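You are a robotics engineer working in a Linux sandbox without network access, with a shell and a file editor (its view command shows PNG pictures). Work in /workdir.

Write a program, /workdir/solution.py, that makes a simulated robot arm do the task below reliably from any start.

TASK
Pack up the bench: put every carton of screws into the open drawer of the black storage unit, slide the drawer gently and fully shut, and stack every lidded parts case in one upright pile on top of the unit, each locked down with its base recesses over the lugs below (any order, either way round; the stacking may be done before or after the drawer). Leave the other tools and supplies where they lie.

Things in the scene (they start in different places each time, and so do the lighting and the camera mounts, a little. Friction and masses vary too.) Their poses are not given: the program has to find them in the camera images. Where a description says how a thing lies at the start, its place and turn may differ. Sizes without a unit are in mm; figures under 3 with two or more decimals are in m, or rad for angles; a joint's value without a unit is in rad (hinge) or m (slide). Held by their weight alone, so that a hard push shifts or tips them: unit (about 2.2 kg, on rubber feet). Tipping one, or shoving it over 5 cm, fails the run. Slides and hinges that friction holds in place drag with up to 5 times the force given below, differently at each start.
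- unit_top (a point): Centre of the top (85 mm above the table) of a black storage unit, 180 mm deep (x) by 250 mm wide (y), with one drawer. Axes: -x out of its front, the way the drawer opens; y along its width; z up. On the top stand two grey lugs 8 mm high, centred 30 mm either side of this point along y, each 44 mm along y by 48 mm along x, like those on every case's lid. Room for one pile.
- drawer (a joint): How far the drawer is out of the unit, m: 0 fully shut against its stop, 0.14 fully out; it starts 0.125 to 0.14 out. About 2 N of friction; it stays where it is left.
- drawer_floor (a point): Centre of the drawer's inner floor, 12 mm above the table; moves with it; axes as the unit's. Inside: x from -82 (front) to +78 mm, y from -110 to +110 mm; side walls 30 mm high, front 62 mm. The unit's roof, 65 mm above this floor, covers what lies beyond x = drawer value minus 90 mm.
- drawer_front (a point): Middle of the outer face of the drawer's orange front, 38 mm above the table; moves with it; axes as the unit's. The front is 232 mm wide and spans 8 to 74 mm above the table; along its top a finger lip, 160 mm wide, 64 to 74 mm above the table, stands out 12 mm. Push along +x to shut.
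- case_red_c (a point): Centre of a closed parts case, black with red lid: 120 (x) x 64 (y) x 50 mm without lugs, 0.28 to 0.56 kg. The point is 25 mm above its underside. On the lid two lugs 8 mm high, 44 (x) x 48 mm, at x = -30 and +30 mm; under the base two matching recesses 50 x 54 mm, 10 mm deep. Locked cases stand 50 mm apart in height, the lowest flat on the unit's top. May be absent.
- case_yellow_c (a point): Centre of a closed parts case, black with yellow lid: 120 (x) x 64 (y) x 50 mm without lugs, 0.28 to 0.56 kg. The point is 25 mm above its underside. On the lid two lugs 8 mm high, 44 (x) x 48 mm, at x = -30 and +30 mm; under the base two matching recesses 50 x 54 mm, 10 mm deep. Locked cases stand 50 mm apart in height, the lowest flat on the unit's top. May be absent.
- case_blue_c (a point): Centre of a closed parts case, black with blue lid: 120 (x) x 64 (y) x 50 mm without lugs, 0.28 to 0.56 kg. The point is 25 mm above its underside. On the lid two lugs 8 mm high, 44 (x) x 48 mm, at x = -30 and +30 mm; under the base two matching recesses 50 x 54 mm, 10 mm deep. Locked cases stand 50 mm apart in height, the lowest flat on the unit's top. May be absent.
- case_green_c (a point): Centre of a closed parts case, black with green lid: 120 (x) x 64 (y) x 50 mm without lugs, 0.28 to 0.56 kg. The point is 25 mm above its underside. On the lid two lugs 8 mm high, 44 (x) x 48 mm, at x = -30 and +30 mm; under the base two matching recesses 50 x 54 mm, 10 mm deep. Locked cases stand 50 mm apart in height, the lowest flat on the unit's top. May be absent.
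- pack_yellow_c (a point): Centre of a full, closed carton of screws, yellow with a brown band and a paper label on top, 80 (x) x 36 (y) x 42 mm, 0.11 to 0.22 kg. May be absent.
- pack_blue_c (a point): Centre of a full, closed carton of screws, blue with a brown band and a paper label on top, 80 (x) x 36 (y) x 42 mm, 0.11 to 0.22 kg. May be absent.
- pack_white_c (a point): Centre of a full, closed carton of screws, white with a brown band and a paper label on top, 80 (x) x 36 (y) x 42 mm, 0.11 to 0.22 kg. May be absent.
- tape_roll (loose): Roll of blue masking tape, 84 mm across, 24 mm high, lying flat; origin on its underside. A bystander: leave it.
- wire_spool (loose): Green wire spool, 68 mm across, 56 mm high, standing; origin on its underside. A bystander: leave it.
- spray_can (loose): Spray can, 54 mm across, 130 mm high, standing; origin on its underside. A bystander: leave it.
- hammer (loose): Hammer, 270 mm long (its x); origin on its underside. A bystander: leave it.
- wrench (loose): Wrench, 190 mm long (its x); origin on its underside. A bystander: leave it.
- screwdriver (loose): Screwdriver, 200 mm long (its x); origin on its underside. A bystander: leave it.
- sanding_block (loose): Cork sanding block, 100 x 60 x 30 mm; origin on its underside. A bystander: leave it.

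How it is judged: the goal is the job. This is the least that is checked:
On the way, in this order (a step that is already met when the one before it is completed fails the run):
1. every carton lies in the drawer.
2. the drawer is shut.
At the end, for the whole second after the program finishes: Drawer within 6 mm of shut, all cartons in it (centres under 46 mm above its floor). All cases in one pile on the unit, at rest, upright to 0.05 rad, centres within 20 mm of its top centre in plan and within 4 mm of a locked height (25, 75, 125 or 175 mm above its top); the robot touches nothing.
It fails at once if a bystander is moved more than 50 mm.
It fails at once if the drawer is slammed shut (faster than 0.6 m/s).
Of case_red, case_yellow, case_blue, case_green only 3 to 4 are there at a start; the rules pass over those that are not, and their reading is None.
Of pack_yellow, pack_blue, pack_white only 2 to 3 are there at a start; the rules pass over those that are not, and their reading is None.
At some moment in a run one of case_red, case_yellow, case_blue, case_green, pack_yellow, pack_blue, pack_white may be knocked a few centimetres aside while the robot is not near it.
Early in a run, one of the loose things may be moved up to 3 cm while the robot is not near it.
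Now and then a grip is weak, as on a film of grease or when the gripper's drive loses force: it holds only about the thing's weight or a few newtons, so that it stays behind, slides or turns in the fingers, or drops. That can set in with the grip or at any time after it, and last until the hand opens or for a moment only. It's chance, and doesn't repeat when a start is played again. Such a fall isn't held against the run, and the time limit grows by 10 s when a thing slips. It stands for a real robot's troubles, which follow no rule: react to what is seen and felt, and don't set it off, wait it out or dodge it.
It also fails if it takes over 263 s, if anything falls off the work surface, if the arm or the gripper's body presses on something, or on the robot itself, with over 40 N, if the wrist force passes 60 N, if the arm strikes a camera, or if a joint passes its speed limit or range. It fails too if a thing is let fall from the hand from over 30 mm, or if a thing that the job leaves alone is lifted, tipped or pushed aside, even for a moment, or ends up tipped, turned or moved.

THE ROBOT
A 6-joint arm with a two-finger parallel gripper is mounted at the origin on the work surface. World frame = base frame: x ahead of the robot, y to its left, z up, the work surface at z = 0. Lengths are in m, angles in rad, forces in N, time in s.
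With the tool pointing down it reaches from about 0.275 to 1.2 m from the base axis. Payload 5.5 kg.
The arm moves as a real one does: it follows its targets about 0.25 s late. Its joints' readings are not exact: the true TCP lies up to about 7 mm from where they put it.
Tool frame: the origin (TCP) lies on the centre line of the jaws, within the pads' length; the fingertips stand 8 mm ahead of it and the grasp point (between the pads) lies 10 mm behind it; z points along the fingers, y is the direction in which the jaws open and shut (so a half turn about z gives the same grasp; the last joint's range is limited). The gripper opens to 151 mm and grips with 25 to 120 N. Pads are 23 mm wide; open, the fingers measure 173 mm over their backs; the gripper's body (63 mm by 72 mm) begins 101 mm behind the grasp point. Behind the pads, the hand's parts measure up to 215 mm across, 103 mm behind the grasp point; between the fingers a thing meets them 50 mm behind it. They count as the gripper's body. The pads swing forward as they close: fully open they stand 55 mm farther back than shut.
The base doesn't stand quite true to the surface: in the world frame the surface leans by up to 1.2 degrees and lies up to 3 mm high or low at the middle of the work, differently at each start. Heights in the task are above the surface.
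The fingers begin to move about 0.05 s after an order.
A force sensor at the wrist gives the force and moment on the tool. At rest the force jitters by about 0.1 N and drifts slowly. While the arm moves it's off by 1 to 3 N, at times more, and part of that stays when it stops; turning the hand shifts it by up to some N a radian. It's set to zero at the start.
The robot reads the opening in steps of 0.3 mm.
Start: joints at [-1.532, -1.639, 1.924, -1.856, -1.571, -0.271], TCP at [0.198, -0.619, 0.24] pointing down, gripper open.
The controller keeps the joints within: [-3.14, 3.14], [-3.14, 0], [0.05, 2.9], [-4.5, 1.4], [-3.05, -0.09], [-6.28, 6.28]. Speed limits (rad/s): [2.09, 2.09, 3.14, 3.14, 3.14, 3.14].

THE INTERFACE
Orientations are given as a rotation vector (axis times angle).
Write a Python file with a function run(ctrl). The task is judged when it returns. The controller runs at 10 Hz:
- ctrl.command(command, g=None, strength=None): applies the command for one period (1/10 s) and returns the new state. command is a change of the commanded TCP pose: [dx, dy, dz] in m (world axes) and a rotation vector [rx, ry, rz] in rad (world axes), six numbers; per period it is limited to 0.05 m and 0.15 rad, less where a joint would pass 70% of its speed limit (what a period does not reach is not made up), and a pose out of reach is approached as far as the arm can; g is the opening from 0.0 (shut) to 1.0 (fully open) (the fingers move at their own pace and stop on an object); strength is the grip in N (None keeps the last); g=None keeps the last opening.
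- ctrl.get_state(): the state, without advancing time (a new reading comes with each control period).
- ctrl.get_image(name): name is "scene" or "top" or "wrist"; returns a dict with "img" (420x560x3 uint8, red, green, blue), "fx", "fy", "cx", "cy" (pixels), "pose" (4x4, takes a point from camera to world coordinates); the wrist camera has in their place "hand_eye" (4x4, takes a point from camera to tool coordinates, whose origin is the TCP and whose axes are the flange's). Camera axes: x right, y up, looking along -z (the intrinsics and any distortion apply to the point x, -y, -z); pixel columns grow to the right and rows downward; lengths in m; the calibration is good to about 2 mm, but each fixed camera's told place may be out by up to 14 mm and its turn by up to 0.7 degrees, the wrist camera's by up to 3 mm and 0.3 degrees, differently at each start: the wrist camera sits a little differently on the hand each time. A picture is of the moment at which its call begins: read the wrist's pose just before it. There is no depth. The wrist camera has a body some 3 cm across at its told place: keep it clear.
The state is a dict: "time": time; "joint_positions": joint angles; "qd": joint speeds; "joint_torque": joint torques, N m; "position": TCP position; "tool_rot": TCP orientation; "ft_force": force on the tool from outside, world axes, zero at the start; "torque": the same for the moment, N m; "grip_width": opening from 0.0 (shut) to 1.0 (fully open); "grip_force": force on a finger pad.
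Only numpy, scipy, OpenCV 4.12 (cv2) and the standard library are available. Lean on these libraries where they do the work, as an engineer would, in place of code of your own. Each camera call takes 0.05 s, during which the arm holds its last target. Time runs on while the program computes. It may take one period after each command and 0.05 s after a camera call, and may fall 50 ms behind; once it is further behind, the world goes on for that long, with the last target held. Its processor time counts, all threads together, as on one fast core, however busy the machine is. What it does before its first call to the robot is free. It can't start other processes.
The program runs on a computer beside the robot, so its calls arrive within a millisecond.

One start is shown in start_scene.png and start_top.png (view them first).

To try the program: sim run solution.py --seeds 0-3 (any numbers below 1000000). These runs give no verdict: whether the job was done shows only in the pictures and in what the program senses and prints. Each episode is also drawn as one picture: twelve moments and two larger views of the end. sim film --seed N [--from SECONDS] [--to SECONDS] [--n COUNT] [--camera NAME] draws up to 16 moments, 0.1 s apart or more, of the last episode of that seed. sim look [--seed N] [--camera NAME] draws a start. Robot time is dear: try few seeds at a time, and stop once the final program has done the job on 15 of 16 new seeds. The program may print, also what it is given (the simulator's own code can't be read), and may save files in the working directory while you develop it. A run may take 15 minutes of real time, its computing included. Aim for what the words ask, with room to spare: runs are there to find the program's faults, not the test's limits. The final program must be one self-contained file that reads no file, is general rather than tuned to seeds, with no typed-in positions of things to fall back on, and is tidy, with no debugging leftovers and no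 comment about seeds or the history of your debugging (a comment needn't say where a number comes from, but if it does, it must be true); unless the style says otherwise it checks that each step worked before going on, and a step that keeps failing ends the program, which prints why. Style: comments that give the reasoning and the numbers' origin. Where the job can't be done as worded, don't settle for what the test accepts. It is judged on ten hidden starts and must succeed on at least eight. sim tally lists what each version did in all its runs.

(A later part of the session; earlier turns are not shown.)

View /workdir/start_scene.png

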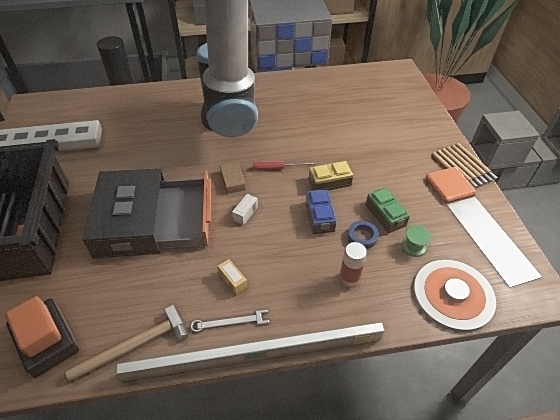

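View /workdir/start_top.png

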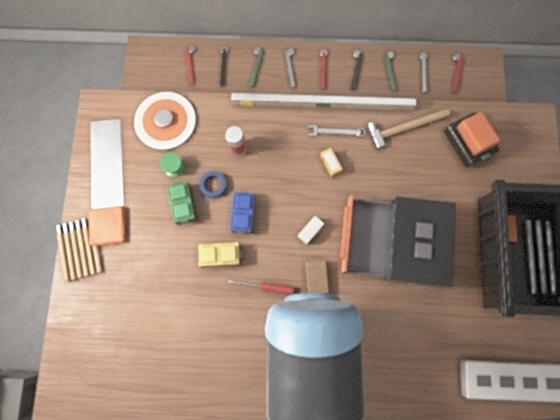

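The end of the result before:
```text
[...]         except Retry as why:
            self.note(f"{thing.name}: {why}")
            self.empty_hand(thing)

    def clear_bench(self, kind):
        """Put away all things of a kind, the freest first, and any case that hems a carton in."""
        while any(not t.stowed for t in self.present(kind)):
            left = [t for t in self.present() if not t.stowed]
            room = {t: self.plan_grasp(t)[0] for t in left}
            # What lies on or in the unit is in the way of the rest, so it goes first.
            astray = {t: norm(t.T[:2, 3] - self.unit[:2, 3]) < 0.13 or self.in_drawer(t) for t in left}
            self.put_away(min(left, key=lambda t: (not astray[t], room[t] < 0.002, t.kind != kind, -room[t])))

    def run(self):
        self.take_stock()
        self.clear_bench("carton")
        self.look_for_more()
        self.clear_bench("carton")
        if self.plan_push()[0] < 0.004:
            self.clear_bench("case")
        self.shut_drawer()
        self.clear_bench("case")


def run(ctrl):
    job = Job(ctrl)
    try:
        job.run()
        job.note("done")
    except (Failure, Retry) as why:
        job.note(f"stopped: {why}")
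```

```bash
cd /workdir; sed -n 355,890p solution.py
```

```bash
cd /workdir; for s in $(seq 100 115); do T=$(grep "seed $s: ran" final.txt | sed 's/.*ran (\([0-9]*\).*/\1/'); p=$(sim film --seed $s --from 0 --to $T --n 2 --camera top | sed 's/picture: //'); cp $p d/ft_$s.png; done
python3 -c "
import cv2,numpy as np
t=[]
for s in range(100,116):
  im=cv2.imread(f'd/ft_{s}.png'); a,b=im[:,:600],im[:,600:]
  g=lambda x:cv2.GaussianBlur(x,(0,0),0.7).astype(float)
  d=np.clip(128+3*(g(b)-g(a)),0,255).astype(np.uint8)[70:350,80:480].copy()
  cv2.putText(d,str(s),(5,270),0,.8,(0,0,255),2); t.append(d)
cv2.imwrite('m0.png',np.vstack([np.hstack(t[i:i+4]) for i in range(0,16,4)]))"
```

View /workdir/m0.png

```text


def turns_near(T):
    return tuple(np.radians(2 * round(np.degrees(yaw_of(T)) / 2) + np.arange(-16, 17, 4)))


# ----------------------------------------------------------------------------------- the things

# Sigmas for fit().
RESTING = (0.02, 0.02, 0.003, 0, 0, 0.3)     # flat, at a known height
FLAT = (0.01, 0.01, 0.01, 0, 0, 0.1)         # flat, height to be measured
LOOSE = (0.01, 0.01, 0.01, 0.1, 0.1, 0.1)    # perhaps leaning
SLID = (0.01, 0.01, 0.01, 0, 0, 0)           # in the hand, where the parallel pads fix roll and yaw
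TURNED = (0.01, 0.01, 0.01, 0, 0.1, 0)       # the same, but it may have swung between the pads
STILL = (1e-6, 0, 0, 0, 0, 0)                # only scored

LEANS = ((0.3, 0, 0), (-0.3, 0, 0), (0, 0.3, 0), (0, -0.3, 0))  # first guesses for a fallen thing
WORK_AREA = (0.25, -0.60), (0.95, 0.70)  # the corners of the part of the bench that is searched

CAN_HEIGHT = 0.130  # the tallest bystander
CASE, CARTON, CARTON_ON_SIDE = (0.120, 0.064, 0.050), (0.080, 0.036, 0.042), (0.080, 0.042, 0.036)
RESTS = {"case": [CASE], "carton": [CARTON, CARTON_ON_SIDE]}  # ways of lying it can be put away from

ROOF = 0.085           # the unit's frame is unit_top, this far above the surface
FLOOR = 0.012 - ROOF   # the drawer's floor in that frame
LUG = 0.008
LIP_TOP = 0.074 - ROOF
LIP_SHUT = -0.102      # outer edge of the lip, drawer shut: the unit's face at -90 mm less 12 mm
# The roof and the lugs; in the pictures the top 3 mm of a lug are stepped in by about 2 mm.
UNIT_PARTS = ([(box(0.180, 0.250, -0.002, 0), "grey")]
              + [(np.vstack([box(0.048, 0.044, 0, 0.005, y=y), box(0.044, 0.040, 0.005, LUG, y=y)]), "light")
                 for y in (-0.03, 0.03)])
# Its template: a grey roof that ends at both sides, two light lugs, the orange front drawn out.
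UNIT_LAYERS = (("grey", ((0, 0, 0.180, 0.250, 1), (0, 0.137, 0.180, 0.02, -0.3), (0, -0.137, 0.180, 0.02, -0.3))),
               ("light", blob(0.048, 0.044, 0.03) + blob(0.048, 0.044, -0.03)),
               ("orange", ((-0.222, 0, 0.030, 0.232, 1.5),)))
# The tops of the drawer's front and lip, from the middle of the front's outer upper edge.
FRONT_PARTS = [(box(0.008, 0.232, -0.001, 0, 0.004), "orange"), (box(0.012, 0.160, -0.001, 0, -0.006), "orange")]
FRONT_LAYERS = (("orange", ((0.004, 0, 0.008, 0.232, 0.5), (-0.006, 0, 0.012, 0.160, 0.5),
                            (0.004, 0, 0.012, 0.270, -0.2))),)


@dataclass(eq=False)
class Thing:
    kind: str                # "case", "carton" or, for a tall bystander, "cylinder"
    colour: str
    size: tuple              # length, width and height as it lies
    T: np.ndarray = None     # where it was last seen
    confirmed: bool = False  # seen from close by
    stowed: bool = False
    tries: int = 0

    @property
    def name(self):
        return f"{self.colour} {self.kind}"

    @property
    def parts(self):
        """What shows the colour: all of a carton; of a case the lid, 5 mm thick in the pictures."""
        length, width, height = self.size
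        if self.kind == "cylinder":
            return [(cylinder(width, -0.002, 0), self.colour)]
        return [(box(length, width, -0.005 if self.kind == "case" else -height, 0), self.colour)]

    @property
    def held_parts(self):
        """The fingers hide half the outline, so a carton's top face and label (60 x 24 mm) help out."""
        if self.kind == "case":
            return self.parts
        label = [] if self.colour == "white" or self.size != CARTON else [(box(0.060, 0.024, 0, 0), "light")]
        return self.parts + [(box(*self.size[:2], 0, 0), self.colour)] + label

    @property
    def paint(self):
        return self.name if self.kind == "carton" and self.colour != "white" else self.colour

    def crosswise(self):
        """The same thing described with its length as the width, for a grasp by the ends."""
        length, width, height = self.size
        return replace(self, size=(width, length, height), T=self.T @ pose(yaw=np.pi / 2))

    def quality(self, view, found, labelled=False):
        """0 to 1: how well the outline and the colour of the top face bear a fit out."""
        top = apply(found.T, self.parts[0][0][1::2])
        painted = 0.82 if self.size == CARTON_ON_SIDE else 1  # the brown band shows on the side
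        quality = found.support * min(view.share(self.paint, top) / painted, 1) * min(found.visible / 0.75, 1)
        if labelled:
            quality *= min(2 * view.share("white", apply(found.T, box(0.050, 0.018, 0, 0))), 1)
        return quality

    def sightings(self, view, base, area, labelled=False):
        """(quality, pose) of whatever looks like this thing lying at height `base` within the area."""
        z = base + self.size[2]
        scale, turns, count = (0.88, (0,), 6) if self.kind == "cylinder" else (1, HALF_TURN, 3)
        layers = [(self.paint, blob(scale * self.size[0], scale * self.size[1]))]
        for T in candidates(view, layers, z, area, turns, 0.25, count):
            found = fit([view], self.parts, T, RESTING)
            if abs(found.T[2, 3] - z) < 0.018:
                yield self.quality(view, found, labelled), found.T


def drawer_value(view, unit):
    """How far the drawer is out, from the lip's outer edge as seen from above the unit, or None."""
    start, step = LIP_SHUT - 0.155, 0.0005
    strip = unit @ pose((start, -0.07, LIP_TOP)), (360, 280), step
    redness = np.median(view.plan(view.img @ np.array(EDGE_MIX["orange"]), *strip), axis=0)
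    orange = view.plan(view.mask("orange"), *strip).mean(axis=0)
    rise = redness[6:] - redness[:-6]
    # The outermost step up that has orange behind it; the groove behind the lip makes another.
    for i in find_peaks(rise, height=14)[0]:
        if orange[i + 6:i + 30].mean() > 0.25:
            return LIP_SHUT - (start + (i + 3) * step)
    return None


# -------------------------------------------------------------------------------------- the arm

PERIOD = 0.1
SPEED, TURN_RATE = 0.32, 0.9  # m/s and rad/s, inside what the controller passes on in full
CREEP = 0.003                 # m/s; contact is some 35 N/mm stiff and the arm stops 0.25 s late


class Arm:
    def __init__(self, ctrl):
        self.ctrl = ctrl
        self.state = ctrl.get_state()
        self.bench = np.eye(4)  # the bench frame in the base frame
        self.target = self.tool
        self.held = None        # width of the thing in the hand

    @property
    def tool(self):
        return inv(self.bench) @ rigid(self.state["position"], self.state["tool_rot"])

    @property
    def force(self):
        return np.array(self.state["ft_force"])

    @property
    def opening(self):
        return self.state["grip_width"] * MAX_OPENING

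    @property
    def holding(self):
        return bool(self.held) and self.opening > self.held - 0.008 and self.state["grip_force"] > 0.2

    def rebase(self, frame):
        self.bench, self.target = self.bench @ frame, inv(frame) @ self.target

    def step(self, target=None, opening=None, strength=None):
        target = self.target if target is None else target
        old, new = self.bench @ self.target, self.bench @ target
        change = np.r_[new[:3, 3] - old[:3, 3], rotvec_of(new @ inv(old))]
        self.state = self.ctrl.command(change, None if opening is None else opening / MAX_OPENING, strength)
        self.target = target

    def wait(self, periods):
        for _ in range(periods):
            self.step()

    def halt(self):
        """Stop where the arm is now rather than where it was heading."""
        lag = self.tool[:3, 3] - self.target[:3, 3]
        for _ in range(2):  # in halves: the lag may exceed one period's limit
            self.step(pose(lag / 2) @ self.target)

    def settle(self, within):
        """Wait until the arm is within `within` of its target or has stopped short of it."""
        for _ in range(20):
            before = self.tool
            if pose_gap(before, self.target) < within:
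                return
            self.step()
            if pose_gap(before, self.tool) < 0.0001:
                break
        # A load leaves it 0.6 mm short. More means the controller clipped a step: make that up.
        if pose_gap(self.tool, self.target) > 0.0015:
            wanted, self.target = self.target, self.tool
            self.move(wanted, speed=0.1, within=None)
            self.wait(7)
            if pose_gap(self.tool, wanted) > 0.005:
                raise Retry("the arm does not reach its target")

    def move(self, *waypoints, speed=SPEED, opening=None, within=0.0005, limit=25.0):
        """Run through the waypoints with rounded corners, watching the force and the grip.

        The fingers go to `opening` only once they are above everything on the bench.
        """
        poses = (self.target,) + waypoints
        shifts = np.array([b[:3, 3] - a[:3, 3] for a, b in zip(poses, poses[1:])])
        turns = np.array([rotvec_of(b @ inv(a)) for a, b in zip(poses, poses[1:])])
        periods = np.ceil(np.maximum(norm(shifts, axis=1) / speed, norm(turns, axis=1) / TURN_RATE) / PERIOD + 1e-9)
        # Constant rates along each leg, smoothed over half a second to keep the acceleration low.
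        rates = np.repeat(np.diag(1 / periods), periods.astype(int), axis=0)
        window = np.array([1, 2, 2, 2, 1]) / 8
        progress = np.cumsum([np.convolve(leg, window) for leg in rates.T], axis=1).T
        start, rest = self.target, self.force
        for shares in progress:
            T = pose(start[:3, 3] + shares @ shifts)
            turned = Rotation.from_matrix(start[:3, :3])
            for turn in Rotation.from_rotvec(shares[:, None] * turns):
                turned = turn * turned
            T[:3, :3] = turned.as_matrix()
            self.step(T, opening if self.tool[2, 3] > CAN_HEIGHT else None)
            if norm(self.force - rest) > limit and norm(self.force) > norm(rest):
                self.halt()
                raise Retry("the hand ran into something")
            if self.held and not self.holding:
                self.halt()
                raise Retry("it slipped out of the fingers")
        if within:
            self.settle(within)

    def creep(self, direction, distance, force, speed=CREEP):
        """Feel forward until the resistance rises by `force`; True if it did within the distance."""
        direction, rest = np.asarray(direction, float), self.force
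        for _ in range(int(np.ceil(distance / (speed * PERIOD)))):
            self.step(pose(direction * speed * PERIOD) @ self.target)
            if (rest - self.force) @ direction > force:
                self.step(pose(self.tool[:3, 3] - self.target[:3, 3]) @ self.target)
                return True
        self.wait(2)
        return False

    def grip(self, opening, strength=None):
        """Order the fingers and wait until they stand still."""
        self.step(opening=opening, strength=strength)
        for _ in range(25):
            before = self.opening
            self.step()
            if abs(self.opening - before) < 0.0005:
                return

    def look(self):
        self.state = self.ctrl.get_state()
        tool = self.tool
        shot = self.ctrl.get_image("wrist")
        return View(shot, tool @ shot["hand_eye"], [apply(tool, part) for part in hand_parts(self.opening)])


# -------------------------------------------------------------------------------------- the job

SURVEY = ((0.52, -0.05), (0.72, 0.05), (0.68, 0.35), (0.48, 0.30))  # TCP places that cover the bench
SURVEY_HEIGHT = 0.38
FLAT_CLUTTER = 0.035  # the sanding block's 30 mm, plus the camera's error in height
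GOOD = 0.6           # least quality of a sighting that is believed
MAX_TRIES = 5
STRENGTH = 60        # N, ten times the heaviest case's weight
CARTON_X = -0.149    # midway between the roof's edge and the drawer's front when it is least out
SLOTS = (-0.062, 0.062, 0)  # leave 26 mm between cartons and 30 mm to the walls for the 11 mm fingers


class Job:
    def __init__(self, ctrl):
        self.ctrl, self.arm = ctrl, Arm(ctrl)
        self.things = ([Thing("case", c, CASE) for c in ("red", "yellow", "green", "blue")]
                       + [Thing("carton", c, CARTON) for c in ("yellow", "blue", "white")])
        self.bystanders = [Thing("cylinder", "grey", (0.054, 0.054, CAN_HEIGHT)),  # spray can
                           Thing("cylinder", "green", (0.068, 0.068, 0.056))]      # wire spool
        self.unit = None
        self.drawer = None       # how far it is out
        self.lugs_known = False  # the unit is measured well enough to stack on
        self.pile = []
        self.homes = []          # (pose, length) of the things as first found: places with no bystander
        self.grasp = None        # the tool's pose when it last took hold
        self.jaw_offset = 0.0    # where along tool y the camera sees the middle of the jaws

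    def note(self, text):
        print(f"{self.arm.state['time']:5.1f} s  {text}")

    def present(self, kind=None):
        return [t for t in self.things if t.T is not None and kind in (None, t.kind)]

    # ---- what is where

    def obstacles(self, but=None):
        """Points on the tops of everything taller than the flat bystanders."""
        front = -0.086 - self.drawer
        unit = [top_points(0.180, 0.250), top_points(0.048, 0.104, LUG),
                top_points(0.008, 0.232, LIP_TOP, front), top_points(0.012, 0.160, LIP_TOP, front - 0.010)]
        unit += [top_points(self.drawer, 0.003, FLOOR + 0.030, -0.090 - self.drawer / 2, y) for y in (-0.1115, 0.1115)]
        points = [apply(self.unit, np.vstack(unit))]
        points += [apply(t.T, top_points(*t.size[:2], LUG * (t.kind == "case"))) for t in self.present()
                   if but is None or t.name != but.name]
        points += [apply(t.T, t.parts[0][0]) for t in self.bystanders if t.T is not None]
        return np.vstack(points)

    def find_unit(self):
        """Roughly, in the top camera; good enough to aim the wrist camera at it."""
        shot = self.ctrl.get_image("top")
        for T in candidates(View(shot, shot["pose"]), UNIT_LAYERS, ROOF, WORK_AREA, FULL_TURN, 1.0, 1):
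            return T
        raise Failure("the storage unit cannot be seen")

    def measure_unit(self, view):
        """Update the unit's pose and the drawer's value from a view above the unit; False if it fails."""
        T, parts = self.unit, UNIT_PARTS[:1]
        if not self.pile:  # the lugs are in sight
            T = next(candidates(view, UNIT_LAYERS, T[2, 3], around(T, 0.3), turns_near(T), 1.0, 1), T)
            parts = UNIT_PARTS
        found = fit([view], parts, T, FLAT, (8, 4, 2, 2))
        value = drawer_value(view, found.T)
        if found.support < 0.4 or value is None:
            return False
        self.move_unit(found.T)
        self.drawer = max(value, 0)
        return True

    def move_unit(self, T):
        for carton in self.present("carton"):
            if carton.stowed:
                carton.T = T @ inv(self.unit) @ carton.T
        self.unit = T

    def find_front(self, view):
        """The unit is loose: the motion of the open drawer's front since it was last seen, or None."""
        front = self.unit @ pose((-0.090 - self.drawer, 0, LIP_TOP))
        for T in candidates(view, FRONT_LAYERS, front[2, 3], around(front, 0.17), turns_near(front), 0.3, 1):
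            found = fit([view], FRONT_PARTS, T, RESTING)
            if found.support > 0.5 and found.visible > 0.7 and abs(found.T[2, 3] - front[2, 3]) < 0.010:
                return view.along_sight(found.T, front[2, 3]) @ inv(front)
        return None

    def look_at_unit(self):
        """Measured with the hand turned as for stacking, so that the camera's error drops out."""
        top = self.pile[-1].T[2, 3] if self.pile else ROOF
        T = at_height(facing(self.unit @ pose(yaw=np.pi / 2), 0), top)
        for shift, height in ((0.02, 0.14), (0.04, 0.22)):  # the second view is for glare in the first
            if self.measure_unit(self.look_down(T @ pose((shift, 0, 0)), height, opening=MAX_OPENING)):
                self.lugs_known = True
                return
        raise Failure("the unit and its drawer cannot be measured")

    def survey(self):
        views = []
        for x, y in SURVEY:
            self.travel(pose((x, y, SURVEY_HEIGHT)) @ DOWN, opening=MAX_OPENING, within=0.002)
            views.append(self.arm.look())
        return views

    def vacant(self, thing, T):
        """False for a carton where another thing lies, whose lid or label can pass for it."""
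        return thing.kind != "carton" or not any(
            (abs(apply(inv(other.T), T[:3, 3])) < (other.size[0] / 2, other.size[1] / 2, 0.025)).all()
            for other in self.present() if other.name != thing.name)

    def search(self, thing, views):
        """The pose of a thing standing on the bench as it should, from survey views, or None."""
        seen = [(q, T) for view in views for q, T in thing.sightings(view, 0, WORK_AREA, thing.kind == "carton")
                if q > GOOD and self.vacant(thing, T)]
        if not seen:
            return None
        # Each view that sees it in the same place adds weight.
        votes = [sum(q ** 2 for q, other in seen if norm(T[:2, 3] - other[:2, 3]) < 0.012) + q for q, T in seen]
        T = seen[np.argmax(votes)][1]
        if thing.kind == "cylinder":  # its wall blurs the near edge, so its height is not left free
            return fit(views, thing.parts, at_height(T, thing.size[2]), (0.01, 0.01, 0, 0, 0, 0)).T
        T = fit(views, thing.parts, T, FLAT, (3, 2, 2)).T
        return T if self.vacant(thing, T) else None

    def take_stock(self):
        """Find everything and make the measured surface the frame of all later poses."""
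        self.unit = self.find_unit()
        above = pose((*self.unit[:2, 3], 0.32)) @ DOWN
        self.arm.move(at_height(self.arm.target, 0.32), above)
        views = [self.arm.look()]
        if not self.measure_unit(views[0]):
            self.look_at_unit()
        views += self.survey()
        for thing in self.things:
            thing.T = self.search(thing, views)
        feet = np.array([t.T[:3, 3] - (0, 0, t.size[2]) for t in self.present()] + [self.unit[:3, 3] - (0, 0, ROOF)])
        # A plane through their feet; the two extra rows keep a slope that they do not show near zero.
        rows = np.vstack([np.c_[feet[:, :2], np.ones(len(feet))], [[0.08, 0, 0], [0, 0.08, 0]]])
        heights = np.r_[feet[:, 2], 0, 0]
        a, b, c = least_squares(lambda p: (rows @ p - heights) / 0.001, np.zeros(3), loss="soft_l1").x
        frame = rigid((0, 0, c), (b, -a, 0))
        self.arm.rebase(frame)
        self.unit = level(inv(frame) @ self.unit)
        for thing in self.present():
            thing.T = at_height(level(inv(frame) @ thing.T), thing.size[2])
            self.homes.append((thing.T, thing.size[0]))
        for view in views:
            view.place(inv(frame) @ view.camera)
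        for bystander in self.bystanders:
            bystander.T = self.search(bystander, views)
        self.note("found " + ", ".join(t.name for t in self.present()))

    def look_for_more(self):
        """Survey again for colours not found so far, which a neighbour may have hidden."""
        absent = [t for t in self.things if t.T is None]
        views = self.survey() if absent else []
        for thing in absent:
            thing.T = self.search(thing, views)
        for kind, least in (("case", 3), ("carton", 2)):
            if len(self.present(kind)) < least:
                raise Failure(f"fewer than {least} {kind}s can be found")

    def locate(self, thing):
        """Measure the thing from close above, following it if it has moved. False if it is not there."""
        for _ in range(3):
            aim = facing(thing.T, self.work_yaw(thing))
            view = self.look_down(aim, opening=thing.size[1] + 0.018)
            if tilt_of(aim) > 0.03:
                found = fit([view], thing.parts, aim, LOOSE)
                quality, T, sigma = thing.quality(view, found), found.T, LOOSE
            else:
                ways = [(*self.best_sighting(replace(thing, size=size), view), size) for size in RESTS[thing.kind]]
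                quality, T, thing.size = max(ways, key=lambda way: way[0] + 0.1 * (way[2] == thing.size))
                sigma = FLAT
            if quality < (0.5 if thing.confirmed else GOOD):
                return False
            thing.T = facing(fit([view], thing.parts, T, sigma, (2, 2)).T, yaw_of(aim))
            if norm(thing.T[:2, 3] - aim[:2, 3]) < 0.02 and abs(yaw_of(inv(aim) @ thing.T)) < 0.3:
                thing.confirmed = True
                self.update_neighbours(thing, view)
                return True
        return False

    def best_sighting(self, thing, view):
        seen = thing.sightings(view, thing.T[2, 3] - thing.size[2], around(thing.T, 0.16))
        return max(((q, T) for q, T in seen if self.vacant(thing, T)), key=lambda s: s[0], default=(0, None))

    def update_neighbours(self, thing, view):
        """They may have been knocked or moved since the survey."""
        x, y, _ = apply(inv(self.unit), thing.T[:3, 3])
        if self.drawer > 0.1 and -0.12 < x + 0.09 + self.drawer < 0 and abs(y) < 0.2:
            motion = self.find_front(view)
            if motion is not None:  # from the side, only its distance can be trusted
                self.move_unit(self.unit @ pose(((inv(self.unit) @ motion @ self.unit)[0, 3], 0, 0)))
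        for missed in (t for t in self.bystanders if t.T is None):
            quality, T = self.best_sighting(replace(missed, T=at_height(thing.T, missed.size[2])), view)
            if quality > GOOD:
                missed.T = T
        for other in self.present() + [t for t in self.bystanders if t.T is not None]:
            if other is not thing and not other.stowed and norm(other.T[:2, 3] - thing.T[:2, 3]) < 0.18:
                self.follow(other, view)

    def follow(self, thing, view):
        quality, T = self.best_sighting(thing, view)
        if quality > GOOD:
            T = view.along_sight(T, thing.T[2, 3])
            if 0.006 < norm(T[:2, 3] - thing.T[:2, 3]) < 0.10:
                thing.T = T

    def find_fallen(self, thing, views):
        """Look for it, flat or leaning, on the bench, unit, drawer floor or pile; True if found."""
        bases = [0, self.unit[2, 3], self.unit[2, 3] + FLOOR] + [t.T[2, 3] + LUG for t in self.pile[-1:]]
        rough = []
        for size in RESTS[thing.kind]:
            lying = replace(thing, size=size)
            rough += [(q, T, lying) for view in views for base in bases
                      for q, T in lying.sightings(view, base, around(view.camera, 0.35)) if self.vacant(thing, T)]
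        best = 0.45, None, None  # lenient, as the close look follows
        for _, T, lying in sorted(rough, key=lambda r: -r[0])[:6]:
            # Flat first; then leaning each way, which has to fit clearly better to be believed.
            trials = [(0, FLAT, (0, 0, 0))] + [(0.15, LOOSE, lean) for lean in LEANS]
            for handicap, sigma, lean in trials:
                found = fit(views, lying.parts, T @ rigid((0, 0, 0), lean), sigma, (10, 6, 3, 2))
                scores = sorted(lying.quality(v, fit([v], lying.parts, found.T, STILL, (2,))) for v in views)
                if np.mean(scores[-2:]) - handicap > best[0]:
                    best = np.mean(scores[-2:]) - handicap, found.T, lying.size
        if best[1] is not None:
            _, thing.T, thing.size = best
        return best[1] is not None

    def find_again(self, thing):
        """Two views where it was lost, then the whole bench."""
        views = [self.look_down(pose((*thing.T[:2, 3] + shift, 0.05)), 0.25, opening=MAX_OPENING, within=0.001)
                 for shift in ((0.06, -0.05), (0.06, 0.05))]
        if self.find_fallen(thing, views) or self.find_fallen(thing, self.survey()):
            return
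        if thing.confirmed:
            raise Failure(f"the {thing.name} cannot be found lying in a way it can be picked up")
        self.note(f"what looked like a {thing.name} is none")
        thing.T = None

    # ---- getting about

    def travel(self, goal, hang=0.010, **how):
        """Go up, across and down, with all that hangs `hang` below the TCP clear of the way."""
        here = self.arm.target
        a, b = here[:2, 3], goal[:2, 3]
        z = CAN_HEIGHT + 0.02
        if self.pile:
            along = np.clip((self.unit[:2, 3] - a) @ (b - a) / max((b - a) @ (b - a), 1e-9), 0, 1)
            if norm(a + along * (b - a) - self.unit[:2, 3]) < 0.20:  # the pile's and the hand's half sizes
                z = max(z, self.pile[-1].T[2, 3] + LUG + 0.02)
        z += hang
        up, down = ([at_height(T, z + 0.015)] * bool(T[2, 3] < z) for T in (here, goal))  # 15 mm for the corner
        # All working turns lie within 180 degrees of 45; staying in there keeps the last joint from winding up.
        yaws = wrap(np.array([yaw_of(here), yaw_of(goal)]) - np.pi / 4) + np.pi / 4
        across = []
        if np.ptp(yaws) > 0.9 * np.pi:
            across = [pose((*(a + b) / 2, max(z + 0.015, here[2, 3], goal[2, 3])), yaws.mean()) @ DOWN]
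        self.arm.move(*up, *across, *down, goal, **how)

    def look_down(self, T, height=0.11, **how):
        """A view from right above T, which hides its side faces and keeps the fingers out of the way."""
        goal = level(T) @ pose((0.03 - CAMERA_AHEAD, 0, height)) @ DOWN
        self.travel(at_height(goal, max(goal[2, 3], CAN_HEIGHT + 0.035)), **how)
        return self.arm.look()

    def work_yaw(self, thing):
        """The hand's turn for setting a thing down: along the lugs, or camera away from the pile."""
        yaw = yaw_of(self.unit)
        return yaw + np.pi if thing.kind == "carton" else wrap(yaw + np.pi / 2, np.pi)

    # ---- picking

    def plan_grasp(self, thing):
        """(clearance, pose of the fingertips, opening) of the best grasp across the thing's width."""
        # The leeway keeps the turn it was measured with; half round, the camera's error would double.
        T = squared(facing(thing.T, self.work_yaw(thing), leeway=0.35))
        obstacles = self.obstacles(but=thing)
        obstacles = obstacles[norm(obstacles[:, :2] - T[:2, 3], axis=1) < 0.16]
        options = []
        shifts = np.linspace(-0.36, 0.36, 9) * thing.size[0]
        for shift, slack, depth in itertools.product(shifts, (0.018, 0.011), (0.020, 0.015, 0.011)):
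            tips, opening = T @ pose((shift, 0, -depth)), thing.size[1] + slack
            gap = hand_clearance(tips, opening, obstacles)
            # 8 mm of room is plenty; beyond that prefer a central, wide and deep grasp.
            merit = min(gap, 0.008) - 0.12 * abs(shift) + 0.5 * slack + 0.4 * depth
            options.append((merit, gap, tips, opening))
        return max(options, key=lambda option: option[0])[1:]

    def in_hand(self, thing, guess):
        """The held thing's pose in the tool frame, measured; it may have slid down since the guess."""
        view, tool = self.arm.look(), self.arm.tool

        def measure(sigma, slid, reaches):
            return fit([view], thing.held_parts, pose((0, 0, -slid)) @ tool @ guess, sigma, reaches)

        # Half its outline is hidden, so a bigger change has to fit clearly better to be believed.
        fits = [(0, measure(SLID, 0, (2, 2))), (0.03, measure(SLID, 0, (8, 4, 2)))]
        fits += [(0.05, measure(SLID, slid, (5, 3, 2))) for slid in (0.007, 0.014)]
```

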